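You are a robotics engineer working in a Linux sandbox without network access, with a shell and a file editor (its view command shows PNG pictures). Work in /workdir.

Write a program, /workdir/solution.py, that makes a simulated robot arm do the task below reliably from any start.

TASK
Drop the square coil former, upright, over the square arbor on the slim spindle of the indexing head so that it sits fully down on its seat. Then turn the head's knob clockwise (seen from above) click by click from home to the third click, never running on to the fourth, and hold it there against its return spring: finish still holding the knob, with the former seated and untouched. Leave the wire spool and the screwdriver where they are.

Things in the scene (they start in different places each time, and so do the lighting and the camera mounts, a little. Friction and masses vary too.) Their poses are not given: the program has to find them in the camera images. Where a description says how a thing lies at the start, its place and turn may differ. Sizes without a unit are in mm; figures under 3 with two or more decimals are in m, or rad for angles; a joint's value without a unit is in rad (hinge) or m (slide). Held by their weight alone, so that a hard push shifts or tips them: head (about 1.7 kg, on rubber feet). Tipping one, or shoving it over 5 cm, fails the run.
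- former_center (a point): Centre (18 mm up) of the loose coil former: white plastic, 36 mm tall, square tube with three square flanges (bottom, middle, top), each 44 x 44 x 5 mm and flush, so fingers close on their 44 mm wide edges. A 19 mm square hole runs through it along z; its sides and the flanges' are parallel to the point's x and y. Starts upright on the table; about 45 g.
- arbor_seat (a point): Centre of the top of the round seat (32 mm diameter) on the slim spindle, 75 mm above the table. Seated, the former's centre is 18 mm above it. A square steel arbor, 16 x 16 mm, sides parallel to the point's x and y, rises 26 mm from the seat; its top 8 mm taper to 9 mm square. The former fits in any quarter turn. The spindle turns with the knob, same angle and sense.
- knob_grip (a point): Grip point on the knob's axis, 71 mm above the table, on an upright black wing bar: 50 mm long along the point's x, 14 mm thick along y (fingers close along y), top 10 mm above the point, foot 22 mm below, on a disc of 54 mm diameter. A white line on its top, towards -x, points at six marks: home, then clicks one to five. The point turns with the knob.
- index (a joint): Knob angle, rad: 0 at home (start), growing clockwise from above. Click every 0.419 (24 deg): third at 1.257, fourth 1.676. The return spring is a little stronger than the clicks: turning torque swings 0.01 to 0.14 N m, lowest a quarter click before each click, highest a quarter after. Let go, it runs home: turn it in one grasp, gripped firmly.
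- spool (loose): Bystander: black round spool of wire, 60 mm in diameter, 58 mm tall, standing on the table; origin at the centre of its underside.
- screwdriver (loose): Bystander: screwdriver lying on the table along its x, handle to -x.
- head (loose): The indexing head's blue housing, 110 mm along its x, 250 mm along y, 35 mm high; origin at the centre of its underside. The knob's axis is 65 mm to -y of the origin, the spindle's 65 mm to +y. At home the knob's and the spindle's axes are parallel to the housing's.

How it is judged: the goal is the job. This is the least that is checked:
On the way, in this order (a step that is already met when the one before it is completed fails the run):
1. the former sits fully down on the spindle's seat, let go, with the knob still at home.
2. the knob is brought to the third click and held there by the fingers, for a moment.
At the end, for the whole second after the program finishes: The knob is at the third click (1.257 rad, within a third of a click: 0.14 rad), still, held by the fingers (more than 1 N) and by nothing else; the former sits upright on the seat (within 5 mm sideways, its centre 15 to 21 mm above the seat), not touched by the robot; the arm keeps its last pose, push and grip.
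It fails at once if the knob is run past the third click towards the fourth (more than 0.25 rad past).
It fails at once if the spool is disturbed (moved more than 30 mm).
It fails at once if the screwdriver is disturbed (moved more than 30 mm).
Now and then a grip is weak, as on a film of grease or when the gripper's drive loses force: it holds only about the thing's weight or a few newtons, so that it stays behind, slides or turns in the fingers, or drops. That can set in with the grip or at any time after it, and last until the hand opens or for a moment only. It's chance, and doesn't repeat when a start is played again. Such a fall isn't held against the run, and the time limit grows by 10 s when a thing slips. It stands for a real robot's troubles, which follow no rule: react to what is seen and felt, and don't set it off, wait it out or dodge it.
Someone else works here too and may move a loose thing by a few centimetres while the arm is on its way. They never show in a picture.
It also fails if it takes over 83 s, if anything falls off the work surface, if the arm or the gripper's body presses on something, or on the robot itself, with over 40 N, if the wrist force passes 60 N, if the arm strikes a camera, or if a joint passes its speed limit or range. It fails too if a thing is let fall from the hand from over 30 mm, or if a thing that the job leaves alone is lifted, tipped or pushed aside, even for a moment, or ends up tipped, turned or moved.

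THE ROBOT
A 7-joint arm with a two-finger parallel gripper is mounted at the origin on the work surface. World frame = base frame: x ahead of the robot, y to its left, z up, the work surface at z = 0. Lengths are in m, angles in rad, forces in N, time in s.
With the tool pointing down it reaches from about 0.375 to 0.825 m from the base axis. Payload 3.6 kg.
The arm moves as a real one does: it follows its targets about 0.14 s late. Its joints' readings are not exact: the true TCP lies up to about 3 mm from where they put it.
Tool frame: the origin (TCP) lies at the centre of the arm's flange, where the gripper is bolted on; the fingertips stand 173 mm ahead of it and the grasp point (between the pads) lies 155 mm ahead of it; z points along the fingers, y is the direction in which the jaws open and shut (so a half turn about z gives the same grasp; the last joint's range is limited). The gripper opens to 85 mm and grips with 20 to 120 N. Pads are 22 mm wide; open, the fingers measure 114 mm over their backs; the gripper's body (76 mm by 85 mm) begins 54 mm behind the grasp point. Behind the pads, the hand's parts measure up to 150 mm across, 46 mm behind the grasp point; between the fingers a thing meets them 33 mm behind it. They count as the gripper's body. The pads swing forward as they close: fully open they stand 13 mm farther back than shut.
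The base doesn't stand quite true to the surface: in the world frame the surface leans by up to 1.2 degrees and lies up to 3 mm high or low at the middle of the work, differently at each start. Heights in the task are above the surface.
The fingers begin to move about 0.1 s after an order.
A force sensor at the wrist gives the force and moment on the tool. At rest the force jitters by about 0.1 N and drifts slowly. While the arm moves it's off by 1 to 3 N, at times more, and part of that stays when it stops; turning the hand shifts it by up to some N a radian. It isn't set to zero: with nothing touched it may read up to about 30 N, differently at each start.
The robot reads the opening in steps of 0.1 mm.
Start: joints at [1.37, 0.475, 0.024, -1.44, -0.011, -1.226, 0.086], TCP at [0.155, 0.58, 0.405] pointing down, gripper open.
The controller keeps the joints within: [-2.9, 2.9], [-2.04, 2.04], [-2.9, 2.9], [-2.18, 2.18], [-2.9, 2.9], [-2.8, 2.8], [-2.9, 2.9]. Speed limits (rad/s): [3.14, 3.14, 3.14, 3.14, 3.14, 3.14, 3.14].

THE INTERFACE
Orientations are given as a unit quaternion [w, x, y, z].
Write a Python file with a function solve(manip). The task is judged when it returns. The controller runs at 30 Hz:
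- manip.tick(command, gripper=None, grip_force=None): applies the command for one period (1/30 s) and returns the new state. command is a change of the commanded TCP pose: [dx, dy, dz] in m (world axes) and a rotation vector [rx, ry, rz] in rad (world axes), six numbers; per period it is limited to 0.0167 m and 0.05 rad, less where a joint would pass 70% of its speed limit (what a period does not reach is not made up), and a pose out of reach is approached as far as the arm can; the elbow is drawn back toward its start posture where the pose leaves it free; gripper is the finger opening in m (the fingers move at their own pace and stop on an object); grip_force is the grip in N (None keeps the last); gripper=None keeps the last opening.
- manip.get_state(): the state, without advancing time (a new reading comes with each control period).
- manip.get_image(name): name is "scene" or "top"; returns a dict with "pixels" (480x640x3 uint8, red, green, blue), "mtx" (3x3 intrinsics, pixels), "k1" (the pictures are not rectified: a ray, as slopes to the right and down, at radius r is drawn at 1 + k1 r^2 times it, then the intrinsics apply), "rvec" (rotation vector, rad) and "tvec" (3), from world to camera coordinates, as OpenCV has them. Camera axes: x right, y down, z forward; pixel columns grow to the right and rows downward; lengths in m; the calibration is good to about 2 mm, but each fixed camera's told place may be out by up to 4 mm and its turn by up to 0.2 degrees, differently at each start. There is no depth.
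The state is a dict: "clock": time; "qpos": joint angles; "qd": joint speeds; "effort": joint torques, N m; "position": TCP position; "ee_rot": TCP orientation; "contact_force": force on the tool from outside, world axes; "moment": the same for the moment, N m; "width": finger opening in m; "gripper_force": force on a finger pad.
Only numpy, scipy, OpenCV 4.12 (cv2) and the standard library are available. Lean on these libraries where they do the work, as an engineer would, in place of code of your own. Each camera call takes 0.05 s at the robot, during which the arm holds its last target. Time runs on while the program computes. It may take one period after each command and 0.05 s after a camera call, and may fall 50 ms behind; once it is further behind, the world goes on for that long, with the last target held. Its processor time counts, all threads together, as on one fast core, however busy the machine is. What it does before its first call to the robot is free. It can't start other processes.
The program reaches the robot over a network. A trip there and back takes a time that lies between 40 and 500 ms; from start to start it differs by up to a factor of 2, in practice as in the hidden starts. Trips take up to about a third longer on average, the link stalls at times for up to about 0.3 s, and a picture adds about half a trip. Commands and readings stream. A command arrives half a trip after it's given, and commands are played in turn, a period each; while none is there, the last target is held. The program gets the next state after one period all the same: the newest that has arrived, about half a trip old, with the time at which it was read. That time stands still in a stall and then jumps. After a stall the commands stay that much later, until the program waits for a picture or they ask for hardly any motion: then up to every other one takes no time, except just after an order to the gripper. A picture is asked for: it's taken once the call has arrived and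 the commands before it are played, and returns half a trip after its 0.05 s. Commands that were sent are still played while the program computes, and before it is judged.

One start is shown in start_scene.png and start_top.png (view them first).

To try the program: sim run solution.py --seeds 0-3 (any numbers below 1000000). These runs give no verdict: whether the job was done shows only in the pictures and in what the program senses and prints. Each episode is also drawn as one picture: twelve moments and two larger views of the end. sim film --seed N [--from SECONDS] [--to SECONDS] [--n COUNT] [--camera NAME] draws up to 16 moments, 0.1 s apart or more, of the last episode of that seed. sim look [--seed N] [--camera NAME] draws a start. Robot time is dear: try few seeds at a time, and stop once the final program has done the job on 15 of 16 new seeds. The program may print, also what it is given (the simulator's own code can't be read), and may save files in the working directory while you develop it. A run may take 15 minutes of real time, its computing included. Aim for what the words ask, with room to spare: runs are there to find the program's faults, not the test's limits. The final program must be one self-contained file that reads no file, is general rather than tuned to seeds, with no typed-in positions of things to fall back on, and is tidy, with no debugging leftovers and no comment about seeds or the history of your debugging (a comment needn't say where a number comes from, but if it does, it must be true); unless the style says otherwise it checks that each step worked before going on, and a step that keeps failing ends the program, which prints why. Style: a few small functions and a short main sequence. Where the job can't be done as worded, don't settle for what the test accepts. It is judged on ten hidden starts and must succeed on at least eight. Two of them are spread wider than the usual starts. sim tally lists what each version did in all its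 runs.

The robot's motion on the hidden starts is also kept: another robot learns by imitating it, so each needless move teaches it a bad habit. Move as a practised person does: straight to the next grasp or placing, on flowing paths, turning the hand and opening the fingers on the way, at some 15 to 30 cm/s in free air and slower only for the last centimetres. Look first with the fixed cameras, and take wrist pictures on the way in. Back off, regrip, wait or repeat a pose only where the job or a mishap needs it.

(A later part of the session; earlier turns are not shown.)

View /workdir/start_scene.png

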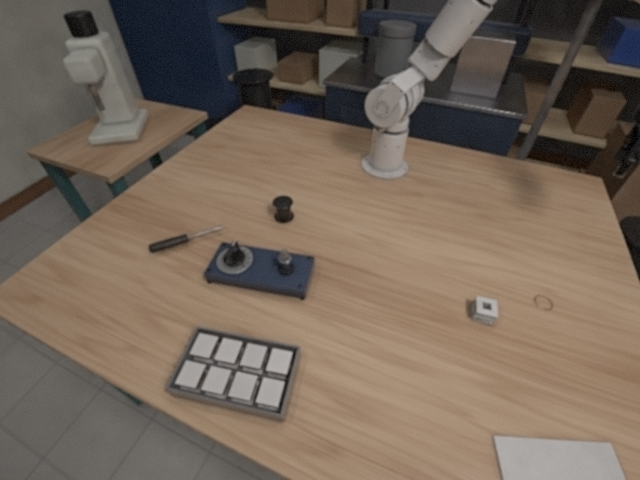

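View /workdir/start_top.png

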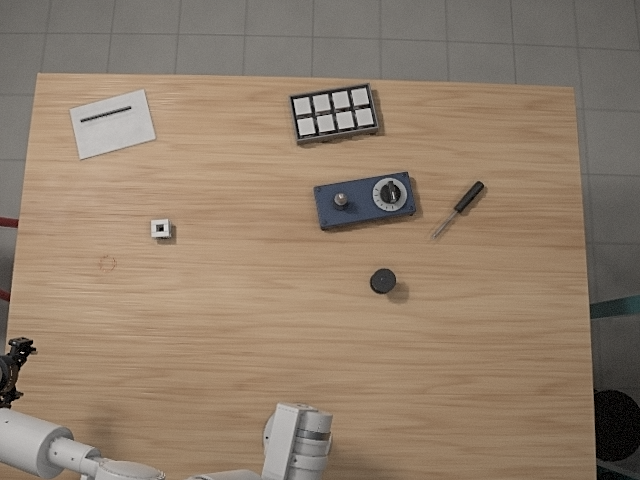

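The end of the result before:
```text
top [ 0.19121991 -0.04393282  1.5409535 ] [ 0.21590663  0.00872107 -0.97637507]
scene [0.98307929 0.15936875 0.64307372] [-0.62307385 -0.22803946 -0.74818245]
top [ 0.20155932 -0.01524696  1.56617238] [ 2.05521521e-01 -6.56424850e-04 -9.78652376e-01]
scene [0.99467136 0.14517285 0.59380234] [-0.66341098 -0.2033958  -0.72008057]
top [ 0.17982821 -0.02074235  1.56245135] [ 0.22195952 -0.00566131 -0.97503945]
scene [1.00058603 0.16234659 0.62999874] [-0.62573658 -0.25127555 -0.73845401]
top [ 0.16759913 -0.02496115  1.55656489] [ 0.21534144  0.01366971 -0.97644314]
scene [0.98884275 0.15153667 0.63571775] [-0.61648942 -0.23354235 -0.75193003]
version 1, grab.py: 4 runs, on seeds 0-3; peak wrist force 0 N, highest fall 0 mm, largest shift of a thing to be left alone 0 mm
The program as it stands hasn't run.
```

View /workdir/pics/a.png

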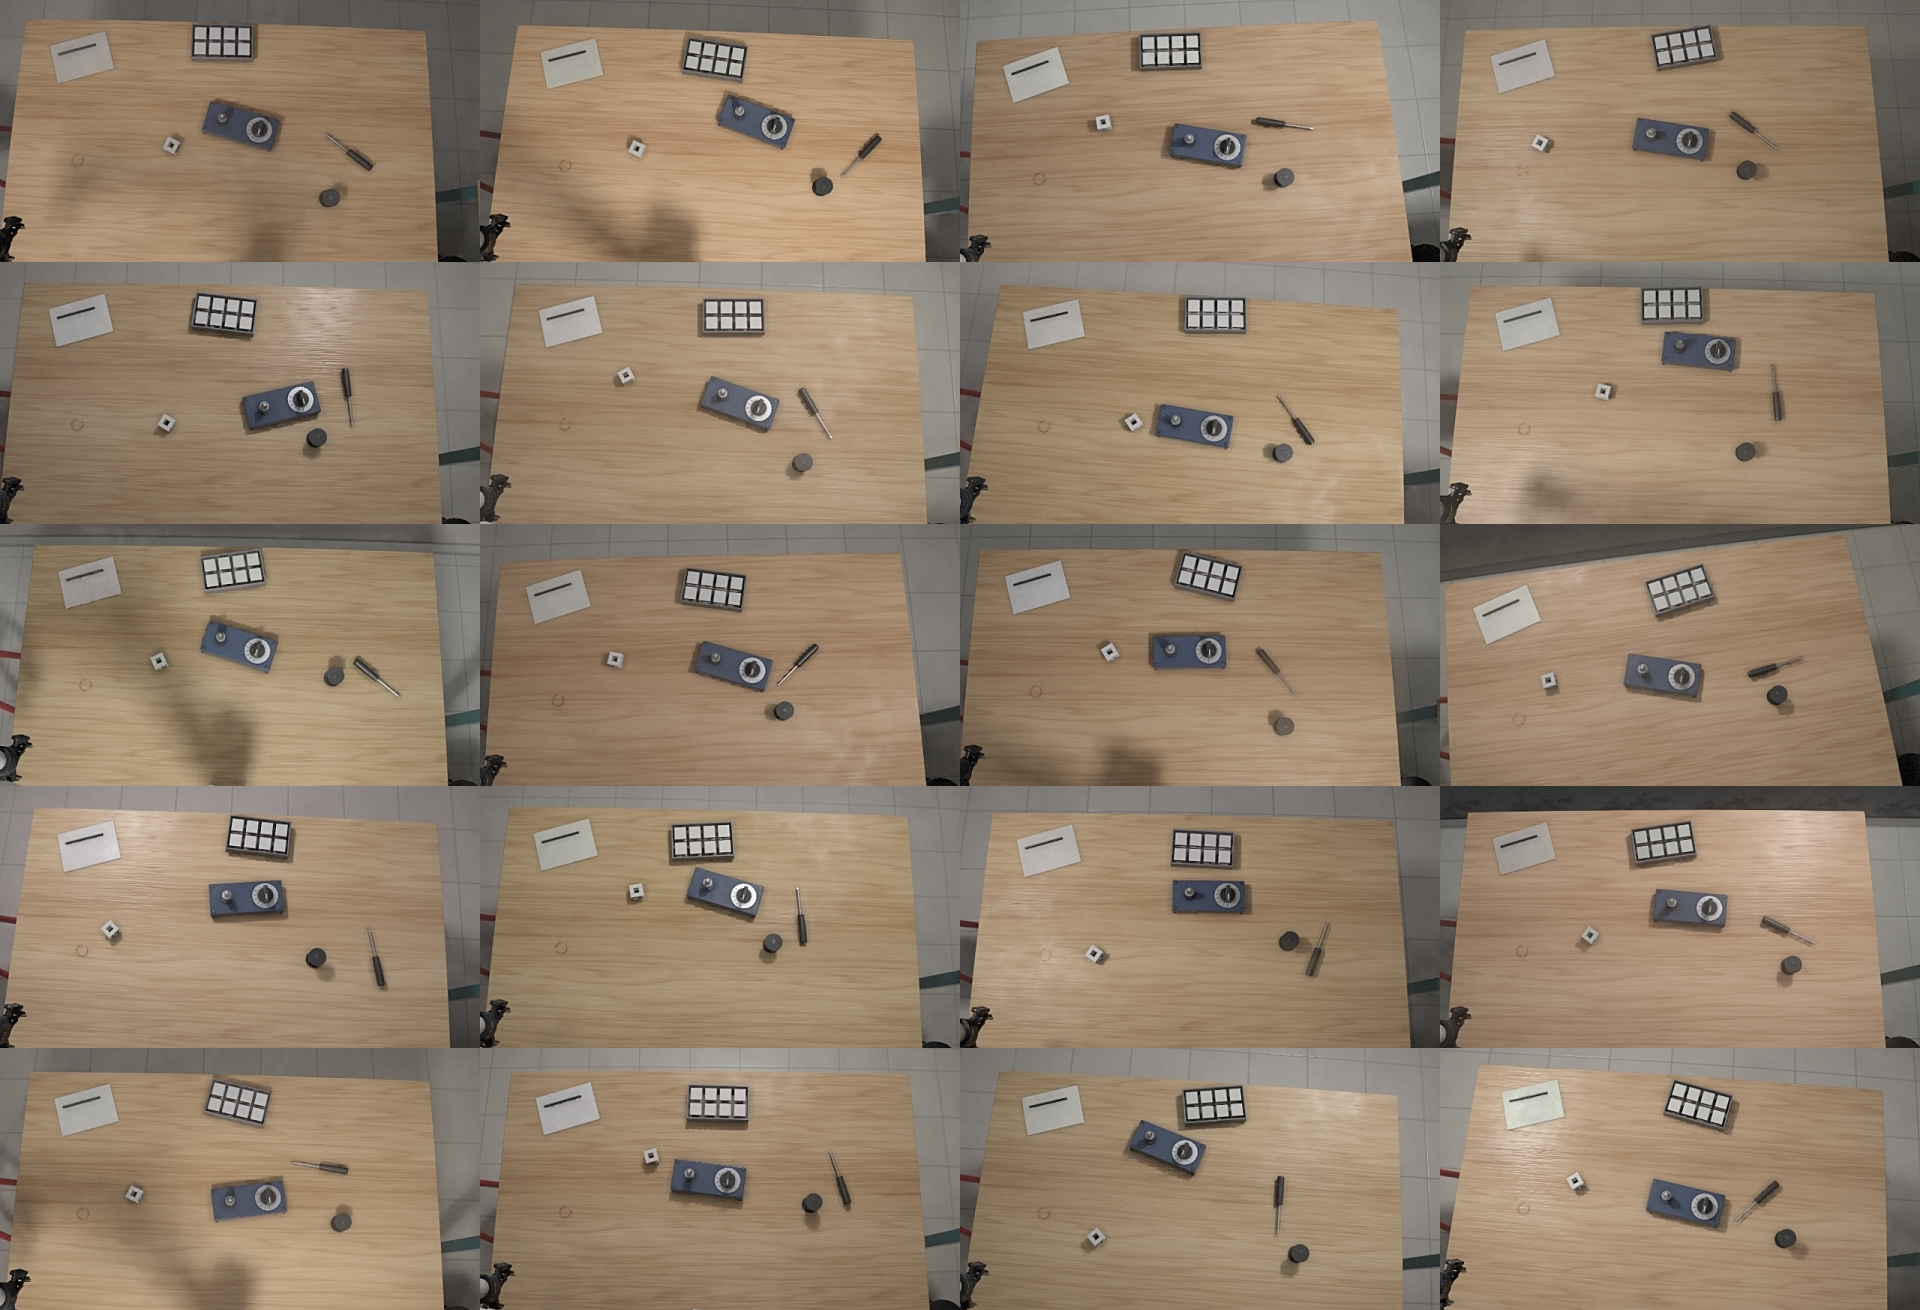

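```bash
cd /workdir; cat > vis.py <<'E'
import cv2, numpy as np
from scipy.optimize import least_squares
from scipy.spatial.transform import Rotation as Rot

def turn(yaw):
    c,s=np.cos(yaw),np.sin(yaw)
    return np.array([[c,-s,0],[s,c,0],[0,0,1]])

class View:
    def __init__(self, shot, blur):
        self.pixels=shot["pixels"].astype(np.float32); self.blur=blur
        self.mtx,self.k1=np.asarray(shot["mtx"]),shot["k1"]
        self.rot=Rot.from_rotvec(np.ravel(shot["rvec"])).as_matrix()
        self.eye=-self.rot.T@np.ravel(shot["tvec"])
    def project(self,p):
        c=(p-self.eye)@self.rot.T
        s=c[...,:2]/c[...,2:]
        s=s*(1+self.k1*(s**2).sum(-1,keepdims=True))
        return s@self.mtx[:2,:2].T+self.mtx[:2,2]

def box(x,y,z0,z1,at=0,top=None):
    o=np.array([[1,1],[-1,1],[-1,-1],[1,-1]])/2
    lo=np.c_[o*[x,y]+[0,at],[z0]*4]; hi=np.c_[o*(top or [x,y])+[0,at],[z1]*4]
    return lo/1000,hi/1000
def drum(d,z0,z1,at=0):
    a=np.linspace(0,2*np.pi,24,endpoint=False)
    o=np.c_[np.cos(a),np.sin(a)]*d/2+[0,at]
    return np.c_[o,[z0]*24]/1000,np.c_[o,[z1]*24]/1000
def head_model(dd=84,dz=37,bd=40,bz=47,sd=18,sz=70,foot=5):
    return [box(110,250,foot,35),drum(dd,35,dz,-65),drum(54,dz,49,-65),box(50,14,49,81,-65),
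      drum(bd,35,bz,65),drum(sd,bz,sz,65),drum(32,sz,75,65),box(16,16,75,93,65),box(16,16,93,101,65,[9,9])]
def former_model(t=25,h=19,w=44):
    return [box(w,w,-18,-13),box(t,t,-13,-2.5),box(w,w,-2.5,2.5),box(t,t,2.5,13),box(w,w,13,18),box(h,h,18,18)]
def faces(view,model,pos,R):
    out=[]
    for lo,hi in model:
        a,b=view.project(np.array([lo,hi])@R.T+pos)
        if len(a)==4:
            for i in range(4):
                q=np.float32([a[i-1],a[i],b[i],b[i-1]])
                out.append(q if cv2.contourArea(q,True)<0 else None)
        else: out.append(cv2.convexHull(np.float32(np.r_[a,b]))[:,0])
        out.append(b)
    return out
S=4
class Patch:
    def __init__(s,view,polys,margin=4):
        pts=np.concatenate([p for p in polys if p is not None])
        s.lo=np.floor(pts.min(0)).astype(int)-margin-2; hi=np.ceil(pts.max(0)).astype(int)+margin+2
        s.img=view.pixels[s.lo[1]:hi[1],s.lo[0]:hi[0]]; s.h,s.w=s.img.shape[:2]; s.view=view
        s.n=len(polys)+1
        s.cell=np.kron(np.arange(s.h*s.w).reshape(s.h,s.w),np.ones((S,S),int))*s.n
        s.mask=cv2.dilate((s.cover(polys)[...,0]<.5).astype(np.uint8),cv2.getStructuringElement(cv2.MORPH_ELLIPSE,(2*margin+1,)*2))>0
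        s.y=s.img[s.mask]
    def cover(s,polys):
        lab=np.zeros((s.h*S,s.w*S),np.uint8)
        for i,p in enumerate(polys):
            if p is not None: cv2.fillConvexPoly(lab,np.int32(np.round(((p-s.lo+.5)*S-.5)*16)),i+1,shift=4)
        c=np.bincount((s.cell+lab).ravel(),minlength=s.h*s.w*s.n).reshape(s.h,s.w,s.n).astype(np.float32)/S**2
        return cv2.GaussianBlur(c,(0,0),s.view.blur)
    def res(s,polys):
        A=s.cover(polys)[s.mask]
        s.col=np.linalg.solve(A.T@A+.02*np.eye(s.n),A.T@(s.y-100))
        s.pred=A@s.col+100
        return (s.pred-s.y).ravel()
    def show(s):
        p=s.img.copy(); p[s.mask]=s.pred
        return np.hstack([s.img,p,128+3*(s.img-p)]).clip(0,255).astype(np.uint8)
def gn(f,x,h,it=8,scale=12):
    x=np.array(x,float)
    for _ in range(it):
        r=f(x); J=np.array([(f(x+d)-f(x-d))/2 for d in np.diag(h)]).T
        w=1/np.sqrt(1+(r/scale)**2)
        st=np.linalg.lstsq(J*w[:,None],-r*w,rcond=None)[0]; x+=st*h
        if abs(st).max()<.05: break
    f(x); return x
E
cat > t1.py <<'E'
from vis import *
import pickle,time
C={0:[(353,218,-.33),(128,230,.4)],1:[(296,198,.35),(221,251,.75)],2:[(369,214,-.2),(146,260,-.6)],3:[(361,218,0),(181,256,-.3)]}
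def back(v,uv,z): return np.r_[least_squares(lambda p:v.project(np.r_[p,z])-uv,[.5,0]).x,z]
rows=[]
for i in C:
    d=pickle.load(open(f'data/g{i}.pkl','rb'))
    V=[View(d['top'][0],.4),View(d['scene'][0],.9)]
    row=np.zeros((100,1100,3),np.uint8);c=0
    for k,(mf,dims,z,zt) in enumerate([(head_model,[84,37,40,47,18,70,5],0,.035),(former_model,[25,19,44],.018,.036)]):
        p=back(V[0],C[i][k][:2],zt); x=np.r_[p[:2],C[i][k][2]]
        for v in V:
            for rep in range(2):
                fc=lambda x:faces(v,mf(*x[3:]),np.r_[x[:2],z],turn(x[2]))
                P=Patch(v,fc(x)); x=gn(lambda x:P.res(fc(x)),x,np.array([.001,.001,.02]))
            y=gn(lambda x:P.res(fc(x)),np.r_[x,dims],np.r_[.001,.001,.02,np.ones(len(dims))])
            print(i,k,np.round(x*[1e3,1e3,57.3],1),np.round(y[:3]*[1e3,1e3,57.3],1),y[3:].round(1))
            im=P.show()[:100]; row[:im.shape[0],c:c+im.shape[1]]=im; c+=im.shape[1]
    rows.append(row)
cv2.imwrite('pics/a.png',cv2.resize(np.vstack(rows),None,fx=2,fy=2,interpolation=cv2.INTER_CUBIC)[...,::-1])
E
time python3 t1.py
```

View /workdir/pics/a.png

```text
0 0 [ 573.5 -143.4  -19.3] [ 573.9 -143.3  -19.4] [85.  37.8 48.  51.1 18.  55.9  0.7]
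0 0 [ 568.3 -145.4  -19.2] [ 566.8 -145.5  -19. ] [90.  40.4 47.9 41.6 28.8 73.6 -7.1]
0 1 [549.6 431.5  23.5] [549.1 432.   23.5] [25.  17.5 44.9]
0 1 [546.9 426.8  19.8] [547.8 426.   19.4] [25.  20.5 42.2]
1 0 [631.4  13.9  18.2] [631.6  14.3  18.1] [86.5 37.8 43.7 61.8 18.  71.3  2.3]
1 0 [643.    9.4  18.2] [641.2   8.8  18.3] [88.5 38.9 41.7 44.3 19.7 74.7 -3.5]
1 1 [496.1 211.5  44.2] [496.3 211.3  43.8] [25.  16.8 43.3]
1 1 [504.1 203.3  43.2] [503.9 203.4  43.6] [25.  16.7 46.3]
2 0 [ 577.  -188.8  -16.3] [ 576.7 -188.6  -16.5] [83.1 49.5 43.1 49.1 32.8 67.   7. ]
2 0 [ 579.4 -181.2  -16.1] [ 580.4 -179.4  -16. ] [85.5 40.  35.6 50.5 17.3 73.9  6.2]
2 1 [499.4 393.2 -36.7] [499.9 393.9 -39.5] [25.  17.6 44.6]
2 1 [489.3 393.5 -41.2] [488.5 395.  -41. ] [25.  15.9 46. ]
3 0 [ 556.3 -135.7    3.6] [ 556.7 -135.     3.7] [83.8 47.2 43.1 47.9 21.6 72.5 -2.9]
3 0 [ 563.3 -128.4    3.6] [ 564.9 -127.6    3.5] [86.6 40.1 42.8 48.3 15.9 74.1 11.1]
3 1 [447.8 319.8 -14.1] [448.  320.  -13.6] [25.  17.7 44.6]
3 1 [449.4 320.6 -10.4] [450.8 321.4 -10.8] [36.1 16.4 46.7]

real	0m5.981s
user	0m13.452s
sys	0m0.148s
```

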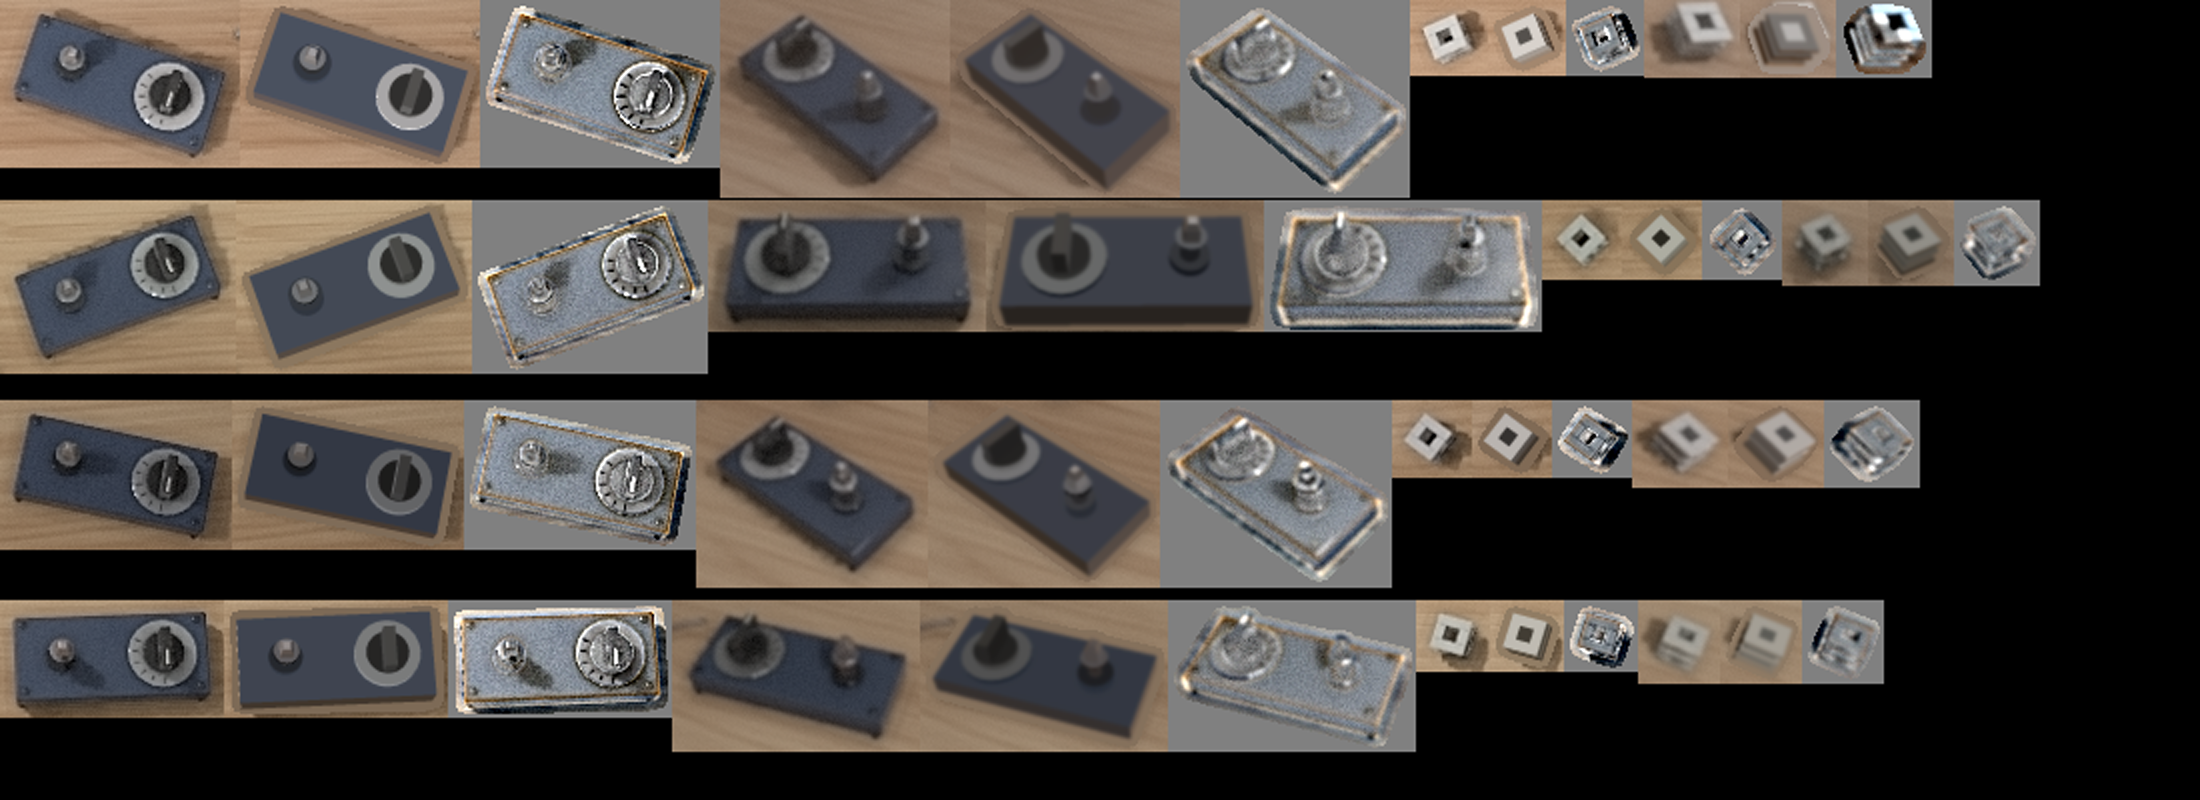

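```bash
cd /workdir; cat > p_vision.py <<'E'
"""Seat the coil former on the indexing head's arbor, then turn the knob to the third click."""
from collections import namedtuple

import cv2
import numpy as np
from scipy.interpolate import BPoly
from scipy.spatial.transform import Rotation

cv2.setNumThreads(1)

UP = np.array([0.0, 0.0, 1.0])
QUARTER = np.pi / 2

Pose = namedtuple("Pose", "pos yaw")
Solid = namedtuple("Solid", "rims colour")


class Failure(Exception):
    """A step cannot be completed."""


def about_z(yaw):
    c, s = np.cos(yaw), np.sin(yaw)
    return np.array([[c, -s, 0], [s, c, 0], [0, 0, 1]])


def point_on(pose, local):
    return pose.pos + about_z(pose.yaw) @ local


def nearest_quarter(yaw, wanted):
    return yaw + QUARTER * np.round((wanted - yaw) / QUARTER)


# ---------------------------------------------------------------- shapes (mm)

def prism(outline, z0, z1, colour, y, taper=1.0):
    rims = [[(u * k, v * k + y, z) for u, v in outline] for z, k in ((z0, 1.0), (z1, taper))]
    return Solid(np.array(rims) / 1000, colour)


def box(length, width, z0, z1, colour, y=0, taper=1.0):
    corners = np.array([[1, 1], [-1, 1], [-1, -1], [1, -1]]) * [length / 2, width / 2]
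    return prism(corners, z0, z1, colour, y, taper)


def drum(diameter, z0, z1, colour, y):
    a = np.linspace(0, 2 * np.pi, 24, endpoint=False)
    return prism(np.c_[np.cos(a), np.sin(a)] * diameter / 2, z0, z1, colour, y)


WOOD, BLUE, WHITE, GREY, BLACK = (160, 130, 100), (65, 72, 95), (190,) * 3, (140,) * 3, (45,) * 3

# Solids are listed in the order in which they hide each other when seen from above.
HEAD = [box(110, 250, 6, 35, BLUE),
        drum(86, 35, 38, GREY, -65), drum(54, 38, 49, BLACK, -65), box(50, 14, 49, 81, BLACK, -65),
        drum(42, 35, 48, BLACK, 65), drum(18, 48, 71, BLACK, 65), drum(32, 71, 75, GREY, 65),
        box(16, 16, 75, 93, GREY, 65), box(16, 16, 93, 101, GREY, 65, taper=9 / 16)]
FORMER = [box(44, 44, -18, -13, WHITE), box(25, 25, -13, -2.5, WHITE), box(44, 44, -2.5, 2.5, WHITE),
          box(25, 25, 2.5, 13, WHITE), box(44, 44, 13, 18, WHITE), box(19, 19, 18, 18, BLACK)]


# ---------------------------------------------------------------- vision

class View:
    """One picture with its camera's geometry."""

    BLUR = {"top": 0.4, "scene": 0.9}  # pixels

    def __init__(self, name, shot):
        self.pixels, self.blur = shot["pixels"], self.BLUR[name]
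        self.mtx, self.k1 = np.asarray(shot["mtx"]), shot["k1"]
        self.rot = Rotation.from_rotvec(np.ravel(shot["rvec"])).as_matrix()
        self.eye = -self.rot.T @ np.ravel(shot["tvec"])

    def project(self, points):
        local = (points - self.eye) @ self.rot.T
        slope = local[..., :2] / local[..., 2:]
        slope *= 1 + self.k1 * np.minimum((slope ** 2).sum(-1, keepdims=True), 3)
        return slope * np.diag(self.mtx)[:2] + self.mtx[:2, 2]

    def slide(self, point, z):
        """The point at height z on the same line of sight."""
        return self.eye + (point - self.eye) * (z - self.eye[2]) / (point[2] - self.eye[2])


def template(shape, yaw, cell, half):
    """The shape drawn from straight above, on the table."""
    fine = np.full((4 * (2 * half + 1),) * 2 + (3,), WOOD, np.uint8)
    for solid in shape:
        outline = (solid.rims[1] @ about_z(yaw).T)[:, :2] / cell + half
        cv2.fillConvexPoly(fine, np.int32(np.round(4 * outline + 1.5)), solid.colour)
    return cv2.resize(fine, None, fx=0.25, fy=0.25, interpolation=cv2.INTER_AREA)


def search(view, shape, face_z, centre, span, cell, yaws):
    """Best template match within span of centre, in the plane of the shape's main face."""
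    half = int(1.1 * np.linalg.norm(shape[0].rims[0, 0, :2]) / cell)
    xs, ys = (cell * np.arange(-n, n + 1) for n in np.int32(np.divide(span, cell)) + half)
    grid = centre + np.dstack(np.broadcast_arrays(xs[None], ys[:, None], face_z))
    plan = cv2.remap(view.pixels, np.float32(view.project(grid)), None, cv2.INTER_LINEAR,
                     borderValue=WOOD)
    matches = []
    for yaw in yaws:
        scores = cv2.matchTemplate(plan, template(shape, yaw, cell, half), cv2.TM_CCOEFF_NORMED)
        _, score, _, (col, row) = cv2.minMaxLoc(scores)
        matches.append((score, Pose(grid[row + half, col + half] - face_z * UP, yaw)))
    return max(matches, key=lambda match: match[0])


def faces(view, shape, pose):
    """Outlines of the shape's faces in the picture; None for those turned away."""
    outlines = []
    for solid in shape:
        low, high = np.float32(view.project(solid.rims @ about_z(pose.yaw).T + pose.pos))
        if len(low) == 4:
            sides = (np.array([low[i - 1], low[i], high[i], high[i - 1]]) for i in range(4))
            outlines += [side if cv2.contourArea(side, True) < 0 else None for side in sides]
        else:
            outlines.append(cv2.convexHull(np.r_[low, high])[:, 0])
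        outlines.append(high)
    return outlines


class Patch:
    """The pixels round a thing, to be explained by faces of one colour each."""

    FINE, MARGIN = 4, 3

    def __init__(self, view, outlines):
        points = np.concatenate([o for o in outlines if o is not None])
        self.corner = np.floor(points.min(0)) - self.MARGIN
        w, h = np.int32(np.ceil(points.max(0)) + self.MARGIN + 1 - self.corner)
        self.size, self.blur = (h, w, len(outlines) + 1), view.blur
        self.bins = np.arange(h * w).reshape(h, w).repeat(self.FINE, 0).repeat(self.FINE, 1) * self.size[2]
        disc = cv2.getStructuringElement(cv2.MORPH_ELLIPSE, (2 * self.MARGIN + 1,) * 2)
        self.used = cv2.dilate(np.uint8(self.cover(outlines)[..., 0] < 0.5), disc) > 0
        middle = tuple(self.corner + [(w - 1) / 2, (h - 1) / 2])
        self.seen = np.float32(cv2.getRectSubPix(view.pixels, (w, h), middle))[self.used]
        share = self.cover(outlines)[self.used]
        light = self.seen ** 2
        self.colours = light.mean(0) + np.linalg.solve(
            share.T @ share + 0.02 * np.eye(self.size[2], dtype=np.float32), share.T @ (light - light.mean(0)))

    def labels(self, outlines):
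        fine = np.zeros(self.bins.shape, np.uint8)
        for label, outline in enumerate(outlines, 1):
            if outline is not None:
                corners = (outline - self.corner + 0.5) * self.FINE - 0.5
                cv2.fillConvexPoly(fine, np.int32(np.round(16 * corners)), label, shift=4)
        return fine

    def cover(self, outlines):
        counts = np.bincount((self.bins + self.labels(outlines)).ravel(), minlength=np.prod(self.size))
        return cv2.GaussianBlur(np.float32(counts).reshape(self.size), (0, 0), self.blur) / self.FINE ** 2

    def error(self, outlines):
        fine = self.colours.take(self.labels(outlines), axis=0)
        light = cv2.resize(fine, self.size[1::-1], interpolation=cv2.INTER_AREA)
        light = cv2.GaussianBlur(light, (0, 0), self.blur)[self.used]
        return (np.sqrt(np.maximum(light, 100)) - self.seen).ravel()


def refine(view, shape, pose):
    """Shift and turn the drawn shape, at its height, until it matches the picture."""
    nudges = np.diag([0.001, 0.001, 0.001 / np.linalg.norm(shape[0].rims[0, 0, :2])])

    def moved(step):
        return Pose(pose.pos + [step[0], step[1], 0], pose.yaw + step[2])

    for it in range(12):
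        outlines = faces(view, shape, pose)
        patch = Patch(view, outlines)
        error = patch.error(outlines)
        slopes = np.array([patch.error(faces(view, shape, moved(n))) - error for n in nudges])
        weighted = slopes / (1 + (error / 20) ** 2)
        step = np.linalg.lstsq(weighted @ slopes.T, -weighted @ error, rcond=None)[0]
        pose = moved(1.5 * step @ nudges)
        if np.abs(step).max() < 0.07:
            break
    refine.dbg = (it, patch, error)
    return pose


def spot_former(view, near, span):
    score, pose = search(view, FORMER, 0.018, near, span, 0.0025, np.arange(6) * QUARTER / 6)
    print('former', round(score, 2), pose)
    return refine(view, FORMER, pose)


def spot_head(view, near, span):
    score, pose = search(view, HEAD, 0.035, near, span, 0.01, np.arange(36) * np.pi / 18)
    score, pose = search(view, HEAD, 0.035, pose.pos, (0.015, 0.015), 0.003, pose.yaw + np.linspace(-0.12, 0.12, 7))
    print('head', round(score, 2), pose)
    return refine(view, HEAD, pose)


def triangulate(views, poses):
    rays = [(p.pos - v.eye) / np.linalg.norm(p.pos - v.eye) for v, p in zip(views, poses)]
    across = [np.eye(3) - np.outer(ray, ray) for ray in rays]
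    pos = np.linalg.solve(sum(across), sum(a @ v.eye for a, v in zip(across, views)))
    return Pose(pos, np.mean([nearest_quarter(p.yaw, poses[0].yaw) for p in poses]))


def locate(top, scene, spot, z):
    above = spot(top, np.array([0.55, 0, z]), (0.33, 0.7))
    side = spot(scene, above.pos, (0.04, 0.04))
    print('  top', above, '\n  scene', side)
    return triangulate((top, scene), (above, side))
E
cat > t2.py <<'E'
from p_vision import *
import pickle,time
np.set_printoptions(precision=4,suppress=True,legacy='1.25')
for i in range(4):
    d=pickle.load(open(f'data/g{i}.pkl','rb'))
    for k in range(1):
        V=[View(n,d[n][k]) for n in('top','scene')]
        for sp,z in((spot_former,.018),(spot_head,0)):
            t=time.time();print('==',locate(*V,sp,z),time.time()-t,refine.dbg[0],refine.dbg[2].std())
for s in range(10,30):
    sh=dict(d['top'][0]);sh['pixels']=cv2.imread(f'data/top_{s}.png')[...,::-1].copy();v=View('top',sh)
    a=search(v,FORMER,.018,np.array([.55,0,.018]),(.33,.7),.0025,np.arange(6)*QUARTER/6)
    u=v.project(a[1].pos).astype(int); v.pixels[u[1]-16:u[1]+16,u[0]-16:u[0]+16]=v.pixels[u[1]+20,u[0]]
    b=search(v,FORMER,.018,np.array([.55,0,.018]),(.33,.7),.0025,np.arange(6)*QUARTER/6)
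    print(s,a,b,search(v, HEAD, 0.035,np.array([.55,0,0]),(.33,.7), 0.01, np.arange(36) * np.pi / 18))
E
OMP_NUM_THREADS=1 python3 t2.py
```

```text
former 0.76 Pose(pos=array([0.5475, 0.435 , 0.018 ]), yaw=0.5235987755982988)
former 0.79 Pose(pos=array([0.5317, 0.4339, 0.018 ]), yaw=0.5235987755982988)
  top Pose(pos=array([0.5492, 0.4339, 0.018 ]), yaw=0.44405589839710946) 
  scene Pose(pos=array([0.5313, 0.4342, 0.018 ]), yaw=0.42621345658113463)
== Pose(pos=array([0.5446, 0.4271, 0.0366]), yaw=0.43513467748912205) 0.17215991020202637 3 15.105541
head 0.83 Pose(pos=array([ 0.574, -0.143,  0.   ]), yaw=5.974119456780721)
head 0.7 Pose(pos=array([ 0.5743, -0.1467,  0.    ]), yaw=5.839586531581288)
  top Pose(pos=array([ 0.5743, -0.1427,  0.    ]), yaw=5.962030672794578) 
  scene Pose(pos=array([ 0.569 , -0.1444,  0.    ]), yaw=5.940020012013561)
== Pose(pos=array([ 0.5727, -0.1421,  0.0057]), yaw=5.951025342404069) 0.2582681179046631 11 10.783743
former 0.84 Pose(pos=array([0.495, 0.21 , 0.018]), yaw=0.7853981633974483)
former 0.73 Pose(pos=array([0.5014, 0.2039, 0.018 ]), yaw=0.7853981633974483)
  top Pose(pos=array([0.4964, 0.2114, 0.018 ]), yaw=0.7743271982969422) 
  scene Pose(pos=array([0.5039, 0.2036, 0.018 ]), yaw=0.7691747990493845)
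== Pose(pos=array([0.4977, 0.2083, 0.0115]), yaw=0.7717509986731633) 0.15872669219970703 4 10.978849
head 0.82 Pose(pos=array([0.63 , 0.013, 0.   ]), yaw=0.3490658503988659)
head 0.69 Pose(pos=array([0.6489, 0.0116, 0.    ]), yaw=0.17453292519943295)
  top Pose(pos=array([0.6319, 0.0146, 0.    ]), yaw=0.3251358269729224) 
  scene Pose(pos=array([0.644 , 0.0099, 0.    ]), yaw=0.30308202357454406)
== Pose(pos=array([ 0.6362,  0.0111, -0.0116]), yaw=0.31410892527373324) 0.2596430778503418 11 13.440454
former 0.77 Pose(pos=array([0.5  , 0.395, 0.018]), yaw=0.7853981633974483)
former 0.71 Pose(pos=array([0.4877, 0.3971, 0.018 ]), yaw=1.0471975511965976)
  top Pose(pos=array([0.5002, 0.3946, 0.018 ]), yaw=0.862317169143721) 
  scene Pose(pos=array([0.488 , 0.3954, 0.018 ]), yaw=0.8506836958002563)
== Pose(pos=array([0.4978, 0.3912, 0.0297]), yaw=0.8565004324719887) 0.17369318008422852 11 12.486095
head 0.82 Pose(pos=array([ 0.577, -0.187,  0.   ]), yaw=6.014119456780721)
head 0.74 Pose(pos=array([ 0.5814, -0.1814,  0.    ]), yaw=5.974119456780721)
  top Pose(pos=array([ 0.5774, -0.1884,  0.    ]), yaw=6.00273044715579) 
  scene Pose(pos=array([ 0.5801, -0.1798,  0.    ]), yaw=6.003662612374001)
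== Pose(pos=array([ 0.5773, -0.186 , -0.0055]), yaw=6.003196529764896) 0.1882944107055664 3 10.320488
former 0.76 Pose(pos=array([0.4475, 0.32  , 0.018 ]), yaw=1.3089969389957472)
former 0.68 Pose(pos=array([0.451 , 0.3252, 0.018 ]), yaw=1.3089969389957472)
  top Pose(pos=array([0.4485, 0.3202, 0.018 ]), yaw=1.3403884316576165) 
  scene Pose(pos=array([0.4503, 0.3225, 0.018 ]), yaw=1.371729702502986)
== Pose(pos=array([0.4489, 0.3218, 0.0162]), yaw=1.3560590670803012) 0.16037654876708984 6 11.631799
head 0.77 Pose(pos=array([ 0.556, -0.137,  0.   ]), yaw=0.09453292519943296)
head 0.74 Pose(pos=array([ 0.5704, -0.1282,  0.    ]), yaw=-0.039999999999999994)
  top Pose(pos=array([ 0.5574, -0.1352,  0.    ]), yaw=0.08074994905374659) 
  scene Pose(pos=array([ 0.5637, -0.1282,  0.    ]), yaw=0.062446872310619975)
== Pose(pos=array([ 0.5587, -0.1339, -0.0083]), yaw=0.07159841068218328) 0.23427939414978027 8 7.7679214
10 (0.7944503426551819, Pose(pos=array([0.48  , 0.2025, 0.018 ]), yaw=1.0471975511965976)) (0.3761754631996155, Pose(pos=array([0.4425, 0.25  , 0.018 ]), yaw=0.0)) (0.8167101740837097, Pose(pos=array([ 0.56, -0.03,  0.  ]), yaw=5.934119456780721))
11 (0.7689498662948608, Pose(pos=array([0.4675, 0.25  , 0.018 ]), yaw=1.3089969389957472)) (0.3873613774776459, Pose(pos=array([0.515 , 0.2675, 0.018 ]), yaw=0.0)) (0.7984402775764465, Pose(pos=array([ 0.58, -0.15,  0.  ]), yaw=5.934119456780721))
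12 (0.8080576658248901, Pose(pos=array([0.56  , 0.3025, 0.018 ]), yaw=0.2617993877991494)) (0.4052649140357971, Pose(pos=array([0.55  , 0.3525, 0.018 ]), yaw=0.0)) (0.7600312232971191, Pose(pos=array([ 0.49, -0.06,  0.  ]), yaw=6.1086523819801535))
13 (0.7729194760322571, Pose(pos=array([0.485 , 0.4475, 0.018 ]), yaw=1.0471975511965976)) (0.40627551078796387, Pose(pos=array([0.4825, 0.4   , 0.018 ]), yaw=0.7853981633974483)) (0.8496005535125732, Pose(pos=array([0.51, 0.  , 0.  ]), yaw=6.1086523819801535))
14 (0.8561547994613647, Pose(pos=array([0.4275, 0.215 , 0.018 ]), yaw=1.0471975511965976)) (0.44640564918518066, Pose(pos=array([0.3825, 0.225 , 0.018 ]), yaw=0.0)) (0.5993298888206482, Pose(pos=array([ 0.49, -0.18,  0.  ]), yaw=0.3490658503988659))
15 (0.8221004605293274, Pose(pos=array([0.5925, 0.295 , 0.018 ]), yaw=0.5235987755982988)) (0.37470075488090515, Pose(pos=array([0.865 , 0.3325, 0.018 ]), yaw=0.0)) (0.6379324197769165, Pose(pos=array([ 0.51, -0.1 ,  0.  ]), yaw=5.934119456780721))
16 (0.7816047668457031, Pose(pos=array([0.43 , 0.19 , 0.018]), yaw=0.5235987755982988)) (0.4474000930786133, Pose(pos=array([0.4325, 0.2375, 0.018 ]), yaw=0.0)) (0.8267192840576172, Pose(pos=array([ 0.42, -0.01,  0.  ]), yaw=6.1086523819801535))
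17 (0.778984785079956, Pose(pos=array([0.535 , 0.2325, 0.018 ]), yaw=1.3089969389957472)) (0.3897539973258972, Pose(pos=array([0.785, 0.33 , 0.018]), yaw=0.0)) (0.6666874885559082, Pose(pos=array([ 0.69, -0.1 ,  0.  ]), yaw=0.0))
18 (0.8015726804733276, Pose(pos=array([0.51  , 0.2475, 0.018 ]), yaw=0.5235987755982988)) (0.3717760741710663, Pose(pos=array([ 0.725, -0.5  ,  0.018]), yaw=0.0)) (0.7671595811843872, Pose(pos=array([ 0.57, -0.03,  0.  ]), yaw=5.934119456780721))
19 (0.7669394612312317, Pose(pos=array([0.515 , 0.3275, 0.018 ]), yaw=1.3089969389957472)) (0.391580194234848, Pose(pos=array([0.6425, 0.045 , 0.018 ]), yaw=0.0)) (0.738274872303009, Pose(pos=array([ 0.5 , -0.07,  0.  ]), yaw=6.1086523819801535))
20 (0.7973315119743347, Pose(pos=array([0.54 , 0.28 , 0.018]), yaw=0.5235987755982988)) (0.4110451638698578, Pose(pos=array([0.5575, 0.33  , 0.018 ]), yaw=0.0)) (0.8352236747741699, Pose(pos=array([0.55, 0.01, 0.  ]), yaw=0.0))
21 (0.7979435324668884, Pose(pos=array([0.4375, 0.415 , 0.018 ]), yaw=0.2617993877991494)) (0.4000561535358429, Pose(pos=array([0.7125, 0.4175, 0.018 ]), yaw=0.0)) (0.7436231374740601, Pose(pos=array([0.46, 0.03, 0.  ]), yaw=0.0))
22 (0.7627421021461487, Pose(pos=array([0.485 , 0.4125, 0.018 ]), yaw=0.7853981633974483)) (0.3814936876296997, Pose(pos=array([ 0.795 , -0.4175,  0.018 ]), yaw=0.0)) (0.6859543323516846, Pose(pos=array([ 0.6 , -0.05,  0.  ]), yaw=0.17453292519943295))
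23 (0.7878007292747498, Pose(pos=array([0.625, 0.26 , 0.018]), yaw=0.2617993877991494)) (0.4334050118923187, Pose(pos=array([0.4275, 0.5175, 0.018 ]), yaw=0.0)) (0.4424000382423401, Pose(pos=array([ 0.62, -0.05,  0.  ]), yaw=6.1086523819801535))
24 (0.8050687909126282, Pose(pos=array([0.4025, 0.325 , 0.018 ]), yaw=1.0471975511965976)) (0.5104442238807678, Pose(pos=array([0.39 , 0.275, 0.018]), yaw=0.0)) (0.6390826106071472, Pose(pos=array([ 0.61, -0.06,  0.  ]), yaw=0.0))
25 (0.8105307221412659, Pose(pos=array([0.4675, 0.2725, 0.018 ]), yaw=1.0471975511965976)) (0.3924486041069031, Pose(pos=array([0.7775, 0.34  , 0.018 ]), yaw=0.0)) (0.6785715222358704, Pose(pos=array([ 0.56, -0.06,  0.  ]), yaw=0.0))
26 (0.804470419883728, Pose(pos=array([0.475, 0.33 , 0.018]), yaw=1.0471975511965976)) (0.38888266682624817, Pose(pos=array([0.7675, 0.3225, 0.018 ]), yaw=0.0)) (0.8398550152778625, Pose(pos=array([ 0.46, -0.06,  0.  ]), yaw=0.17453292519943295))
27 (0.7695985436439514, Pose(pos=array([0.615, 0.21 , 0.018]), yaw=0.2617993877991494)) (0.37690219283103943, Pose(pos=array([ 0.8175, -0.095 ,  0.018 ]), yaw=0.0)) (0.7304478287696838, Pose(pos=array([0.53, 0.01, 0.  ]), yaw=0.0))
28 (0.8542010188102722, Pose(pos=array([0.33  , 0.3125, 0.018 ]), yaw=0.7853981633974483)) (0.39273497462272644, Pose(pos=array([0.7825, 0.3225, 0.018 ]), yaw=0.0)) (0.5803773999214172, Pose(pos=array([0.64, 0.09, 0.  ]), yaw=6.1086523819801535))
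29 (0.8055436015129089, Pose(pos=array([0.5225, 0.33  , 0.018 ]), yaw=0.5235987755982988)) (0.4326528310775757, Pose(pos=array([0.475 , 0.3075, 0.018 ]), yaw=0.7853981633974483)) (0.8164216876029968, Pose(pos=array([ 0.45, -0.05,  0.  ]), yaw=6.1086523819801535))
```

```bash
cd /workdir; python3 - <<'E'
s=open('p_vision.py').read()
s=s.replace("""np.array([patch.error(faces(view, shape, moved(n))) - error for n in nudges])""","""np.array([patch.error(faces(view, shape, moved(n))) - patch.error(faces(view, shape, moved(-n)))
                           for n in nudges]) / 2""").replace("1.5 * step","1.3 * step").replace("< 0.07","< 0.15")
s=s.replace("def search(view, shape, face_z,","""def blueness(pixels):
    red, _, blue = cv2.split(np.float32(pixels))
    return (blue - red) / (blue + red + 20)


def whiteness(pixels):
    red, _, blue = cv2.split(np.float32(pixels))
    return blue - 0.3 * red


def search(view, shape, cue, face_z,""")
s=s.replace("""    plan = cv2.remap(view.pixels, np.float32(view.project(grid)), None, cv2.INTER_LINEAR,
                     borderValue=WOOD)""","""    plan = cue(cv2.remap(view.pixels, np.float32(view.project(grid)), None, cv2.INTER_LINEAR, borderValue=WOOD))""")
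s=s.replace("plan, template(shape, yaw, cell, half),","plan, cue(template(shape, yaw, cell, half)),")
s=s.replace("search(view, FORMER,","search(view, FORMER, whiteness,").replace("search(view, HEAD,","search(view, HEAD, blueness,")
open('p_vision.py','w').write(s)
s=open('t2.py').read()
s=s.replace("v,FORMER,","v,FORMER,whiteness,").replace("v, HEAD,","v, HEAD,blueness,").replace("print(s,a,b,","print(s,a[0],b[0],")
open('t2.py','w').write(s)
E
OMP_NUM_THREADS=1 python3 t2.py
cat > p_wrap.py <<'E'


import pickle as _pk, traceback as _tb
np.set_printoptions(precision=4,suppress=True,legacy='1.25',linewidth=200)
class _Rec:
    def __init__(s,m): s.m=m; s.log=[]; s.shots=[]
    def get_state(s): return s.m.get_state()
    def tick(s,c,gripper=None,grip_force=None):
        st=s.m.tick(c,gripper,grip_force); s.log.append((np.array(c),gripper,grip_force,st)); return st
    def get_image(s,n):
        r=s.m.get_image(n); s.shots.append((n,r,len(s.log),s.m.get_state())); return r
_solve=solve
def solve(manip):
    r=_Rec(manip)
    try: _solve(r)
    except Exception: print(_tb.format_exc())
    finally:
        k=int(abs([x for x in r.shots if x[0]=='top'][0][1]['tvec'][0])*1e7); print('log',k)
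        _pk.dump((r.log,r.shots),open('/workdir/data/r_%d.pkl'%k,'wb'))
E
cat > p_explore.py <<'E'

DT=1/30
REACH=0.155
def down(yaw): return Rotation.from_euler('xz',[np.pi,yaw])
class Arm:
    def __init__(s,m):
        s.m=m; s.state=m.get_state(); s.rot=Rotation.from_quat(s.state['ee_rot'],scalar_first=True); s.pos=s.state['position']+s.rot.apply(UP*REACH)
    def step(s,pos=None,rot=None,g=None,f=None):
        pos=s.pos if pos is None else pos; rot=s.rot if rot is None else rot
        d=(pos-rot.apply(UP*REACH))-(s.pos-s.rot.apply(UP*REACH))
        s.state=s.m.tick(np.r_[d,(rot*s.rot.inv()).as_rotvec()],g,f); s.pos,s.rot=pos,rot
    def wait(s,t,**k):
        for _ in range(int(t*30)): s.step(**k); k={}
    def move(s,pts,rot=None,v=.3):
        c=BPoly(np.array([s.pos,*pts])[:,None],[0,1])(np.linspace(0,1,100)); L=np.r_[0,np.cumsum(np.linalg.norm(np.diff(c,axis=0),axis=1))]
        r0=s.rot; rv=((r0 if rot is None else rot)*r0.inv()).as_rotvec()
        n=int(30*max(L[-1]/v*1.5,np.linalg.norm(rv)*1.5/1.1,.4))
        for t in np.arange(1,n+1)/n:
            u=t*t*(3-2*t); s.step(np.array([np.interp(u*L[-1],L,k) for k in c.T]),Rotation.from_rotvec(rv*u)*r0)
    def look(s,n): return View(n,s.m.get_image(n))
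def solve(m):
    a=Arm(m); top,scene=a.look('top'),a.look('scene')
    F=locate(top,scene,spot_former,.018); H=locate(top,scene,spot_head,0)
    print(F,H)
    yaw=nearest_quarter(F.yaw,0); g=F.pos+UP*.006
    a.move([g+UP*.15,g+UP*.05],down(yaw)); a.wait(.2); a.look('scene'); a.look('top')
    a.move([g],v=.1); a.wait(1,g=0,f=40); a.look('scene')
    seat=point_on(H,[0,.065,.075]); h=seat+UP*(.026+.015+.024)
    a.move([g+UP*.15,h+UP*.05,h],down(H.yaw)); a.wait(.2); a.look('scene'); a.look('top'); a.wait(.3)
    f0=a.state['contact_force']
    while a.pos[2]>seat[2]+.005:
        a.step(a.pos-UP*.012*DT); f=a.state['contact_force']-f0
        if np.linalg.norm(f)>8: break
    a.wait(.6); print(a.pos-seat,a.state['contact_force']-f0); a.look('scene')
    if a.pos[2]>seat[2]+.04: return
    a.wait(.6,g=.065); k=point_on(H,[0,-.065,.076])
    a.move([a.pos+UP*.08,k+UP*.1,k+UP*.04]); a.wait(.2); a.look('scene'); a.look('top')
    a.move([k],v=.1); a.wait(1.5,g=0,f=40)
    for i in range(90): a.step(rot=down(H.yaw-1.257*(i+1)/90))
    a.wait(.5); a.look('scene'); a.look('top')
E
cat p_vision.py p_explore.py p_wrap.py > dev.py; sim run dev.py --seeds 2-3
```

```text
former 0.86 Pose(pos=array([0.5475, 0.4325, 0.018 ]), yaw=0.5235987755982988)
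former 0.91 Pose(pos=array([0.5314, 0.4333, 0.018 ]), yaw=0.5235987755982988)
  top Pose(pos=array([0.5489, 0.4333, 0.018 ]), yaw=0.42289729560403444) 
  scene Pose(pos=array([0.531 , 0.4341, 0.018 ]), yaw=0.4085977933034236)
== Pose(pos=array([0.5444, 0.4268, 0.0366]), yaw=0.415747544453729) 0.0522608757019043 3 15.079005
head 0.97 Pose(pos=array([ 0.573, -0.14 ,  0.   ]), yaw=5.934119456780721)
head 0.94 Pose(pos=array([ 0.5696, -0.1427,  0.    ]), yaw=5.934119456780721)
  top Pose(pos=array([ 0.5736, -0.1427,  0.    ]), yaw=5.942141093484483) 
  scene Pose(pos=array([ 0.5679, -0.1451,  0.    ]), yaw=5.94108844136511)
== Pose(pos=array([ 0.572 , -0.1422,  0.0063]), yaw=5.941614767424797) 0.12539291381835938 5 10.628464
former 0.9 Pose(pos=array([0.495, 0.21 , 0.018]), yaw=0.7853981633974483)
former 0.89 Pose(pos=array([0.5037, 0.2037, 0.018 ]), yaw=0.7853981633974483)
  top Pose(pos=array([0.4962, 0.2112, 0.018 ]), yaw=0.7684689946934632) 
  scene Pose(pos=array([0.5036, 0.2034, 0.018 ]), yaw=0.7588357064898096)
== Pose(pos=array([0.4975, 0.2081, 0.0116]), yaw=0.7636523505916364) 0.04071545600891113 2 10.943918
head 0.96 Pose(pos=array([0.63 , 0.013, 0.   ]), yaw=0.3090658503988659)
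head 0.94 Pose(pos=array([0.6443, 0.0114, 0.    ]), yaw=0.3090658503988659)
  top Pose(pos=array([0.6313, 0.0144, 0.    ]), yaw=0.3175926761195629) 
  scene Pose(pos=array([0.6435, 0.0098, 0.    ]), yaw=0.31236877367148613)
== Pose(pos=array([ 0.6356,  0.0109, -0.0117]), yaw=0.31498072489552453) 0.09743237495422363 2 13.189593
former 0.88 Pose(pos=array([0.5  , 0.395, 0.018]), yaw=0.7853981633974483)
former 0.85 Pose(pos=array([0.4901, 0.3969, 0.018 ]), yaw=1.0471975511965976)
  top Pose(pos=array([0.5001, 0.3944, 0.018 ]), yaw=0.8664161106067946) 
  scene Pose(pos=array([0.4879, 0.3954, 0.018 ]), yaw=0.8463231883611462)
== Pose(pos=array([0.4977, 0.3911, 0.0297]), yaw=0.8563696494839703) 0.04613757133483887 4 12.501698
head 0.96 Pose(pos=array([ 0.577, -0.187,  0.   ]), yaw=5.974119456780721)
head 0.93 Pose(pos=array([ 0.5831, -0.1755,  0.    ]), yaw=6.014119456780721)
  top Pose(pos=array([ 0.5771, -0.1885,  0.    ]), yaw=5.996849146551498) 
  scene Pose(pos=array([ 0.5801, -0.1792,  0.    ]), yaw=6.004355102851389)
== Pose(pos=array([ 0.577 , -0.186 , -0.0061]), yaw=6.000602124701444) 0.14754700660705566 8 10.492912
former 0.89 Pose(pos=array([0.4475, 0.32  , 0.018 ]), yaw=1.3089969389957472)
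former 0.81 Pose(pos=array([0.4505, 0.3225, 0.018 ]), yaw=1.3089969389957472)
  top Pose(pos=array([0.448, 0.32 , 0.018]), yaw=1.3324451231200676) 
  scene Pose(pos=array([0.4502, 0.3224, 0.018 ]), yaw=1.3780193797535154)
== Pose(pos=array([0.4485, 0.3217, 0.0158]), yaw=1.3552322514367914) 0.03736114501953125 3 11.662241
head 0.97 Pose(pos=array([ 0.557, -0.134,  0.   ]), yaw=0.04000000000000001)
head 0.93 Pose(pos=array([ 0.5697, -0.1283,  0.    ]), yaw=0.04000000000000001)
  top Pose(pos=array([ 0.5567, -0.1353,  0.    ]), yaw=0.06172655440051955) 
  scene Pose(pos=array([ 0.5636, -0.1283,  0.    ]), yaw=0.061984591081580574)
== Pose(pos=array([ 0.5582, -0.1342, -0.0089]), yaw=0.061855572741050066) 0.1311352252960205 4 7.774976
10 0.8953996300697327 0.6496734023094177 (0.9282751679420471, Pose(pos=array([ 0.55, -0.03,  0.  ]), yaw=6.1086523819801535))
11 0.854406476020813 0.5983277559280396 (0.9567803144454956, Pose(pos=array([ 0.57, -0.15,  0.  ]), yaw=5.934119456780721))
12 0.9116406440734863 0.6467164754867554 (0.9710896611213684, Pose(pos=array([ 0.49, -0.06,  0.  ]), yaw=6.1086523819801535))
13 0.897190272808075 0.6093958616256714 (0.9669981002807617, Pose(pos=array([0.51, 0.  , 0.  ]), yaw=6.1086523819801535))
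14 0.9315662384033203 0.6433074474334717 (0.920738935470581, Pose(pos=array([ 0.5 , -0.17,  0.  ]), yaw=0.17453292519943295))
15 0.9240725636482239 0.6536530256271362 (0.9684856534004211, Pose(pos=array([ 0.5, -0.1,  0. ]), yaw=5.934119456780721))
16 0.8771422505378723 0.6157334446907043 (0.9603384733200073, Pose(pos=array([ 0.42, -0.02,  0.  ]), yaw=6.1086523819801535))
17 0.887467622756958 0.6281304955482483 (0.8657413125038147, Pose(pos=array([ 0.69, -0.09,  0.  ]), yaw=6.1086523819801535))
18 0.8775532841682434 0.603059709072113 (0.9514526724815369, Pose(pos=array([ 0.57, -0.03,  0.  ]), yaw=5.934119456780721))
19 0.8628653287887573 0.5923504829406738 (0.9447563290596008, Pose(pos=array([ 0.5 , -0.08,  0.  ]), yaw=5.934119456780721))
20 0.884240448474884 0.607917845249176 (0.9378695487976074, Pose(pos=array([0.55, 0.01, 0.  ]), yaw=0.0))
21 0.9173415303230286 0.5813741087913513 (0.9510581493377686, Pose(pos=array([0.47, 0.03, 0.  ]), yaw=6.1086523819801535))
22 0.8952086567878723 0.6342742443084717 (0.9238453507423401, Pose(pos=array([ 0.6 , -0.05,  0.  ]), yaw=0.17453292519943295))
23 0.9013888239860535 0.6270136833190918 (0.8899192214012146, Pose(pos=array([ 0.62, -0.05,  0.  ]), yaw=5.934119456780721))
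24 0.9036937952041626 0.6273412108421326 (0.8960157632827759, Pose(pos=array([ 0.61, -0.06,  0.  ]), yaw=0.0))
25 0.8898270726203918 0.6093374490737915 (0.9329711198806763, Pose(pos=array([ 0.57, -0.07,  0.  ]), yaw=0.0))
26 0.889725387096405 0.6433478593826294 (0.9670540690422058, Pose(pos=array([ 0.46, -0.06,  0.  ]), yaw=0.17453292519943295))
27 0.8872402310371399 0.6122769117355347 (0.9350568056106567, Pose(pos=array([0.54, 0.01, 0.  ]), yaw=6.1086523819801535))
28 0.9184748530387878 0.5951017737388611 (0.9098711013793945, Pose(pos=array([0.65, 0.08, 0.  ]), yaw=5.934119456780721))
29 0.9016999006271362 0.6231958270072937 (0.9588562846183777, Pose(pos=array([ 0.45, -0.05,  0.  ]), yaw=6.1086523819801535))
seed 2: ran (14.09 s, 0.26 s of it while the program computed)
  peaks (forces smoothed over 0.04 s; joint_speed as a share of its limit): {'wrist_N': 31.64, 'joint_speed': 0.23}; upsets: ['former was moved 19 mm at 2.8 s']
  printed:
    former 0.88 Pose(pos=array([0.5  , 0.395, 0.018]), yaw=0.7853981633974483)
    former 0.85 Pose(pos=array([0.4901, 0.3969, 0.018 ]), yaw=1.0471975511965976)
      top Pose(pos=array([0.5001, 0.3944, 0.018 ]), yaw=0.8664161106067946) 
      scene Pose(pos=array([0.4879, 0.3954, 0.018 ]), yaw=0.8463231883611462)
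    head 0.96 Pose(pos=array([ 0.577, -0.187,  0.   ]), yaw=5.974119456780721)
    head 0.93 Pose(pos=array([ 0.5831, -0.1755,  0.    ]), yaw=6.014119456780721)
      top Pose(pos=array([ 0.5771, -0.1885,  0.    ]), yaw=5.996849146551498) 
      scene Pose(pos=array([ 0.5801, -0.1792,  0.    ]), yaw=6.004355102851389)
    Pose(pos=array([0.4977, 0.3911, 0.0297]), yaw=0.8563696494839703) Pose(pos=array([ 0.577 , -0.186 , -0.0061]), yaw=6.000602124701444)
    [0.     0.     0.0542] [-3.9863  2.7478 29.662 ]
    log 95180
seed 3: ran (13.22 s, 0.23 s of it while the program computed)
  peaks (forces smoothed over 0.04 s; joint_speed as a share of its limit): {'wrist_N': 43.39, 'joint_speed': 0.3}; upsets: ['former was moved 25 mm at 2.1 s']
  printed:
    former 0.89 Pose(pos=array([0.4475, 0.32  , 0.018 ]), yaw=1.3089969389957472)
    former 0.81 Pose(pos=array([0.4505, 0.3225, 0.018 ]), yaw=1.3089969389957472)
      top Pose(pos=array([0.448, 0.32 , 0.018]), yaw=1.3324451231200676) 
      scene Pose(pos=array([0.4502, 0.3224, 0.018 ]), yaw=1.3780193797535154)
    head 0.97 Pose(pos=array([ 0.557, -0.134,  0.   ]), yaw=0.04000000000000001)
    head 0.93 Pose(pos=array([ 0.5697, -0.1283,  0.    ]), yaw=0.04000000000000001)
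      top Pose(pos=array([ 0.5567, -0.1353,  0.    ]), yaw=0.06172655440051955) 
      scene Pose(pos=array([ 0.5636, -0.1283,  0.    ]), yaw=0.061984591081580574)
    Pose(pos=array([0.4485, 0.3217, 0.0158]), yaw=1.3552322514367914) Pose(pos=array([ 0.5582, -0.1342, -0.0089]), yaw=0.061855572741050066)
    [0.     0.     0.0526] [-6.645   3.7181 36.298 ]
    log 149345
seed 2 drawn, picture: /workdir/pics/film_6_2.png
seed 3 drawn, picture: /workdir/pics/film_6_3.png
2 run
```

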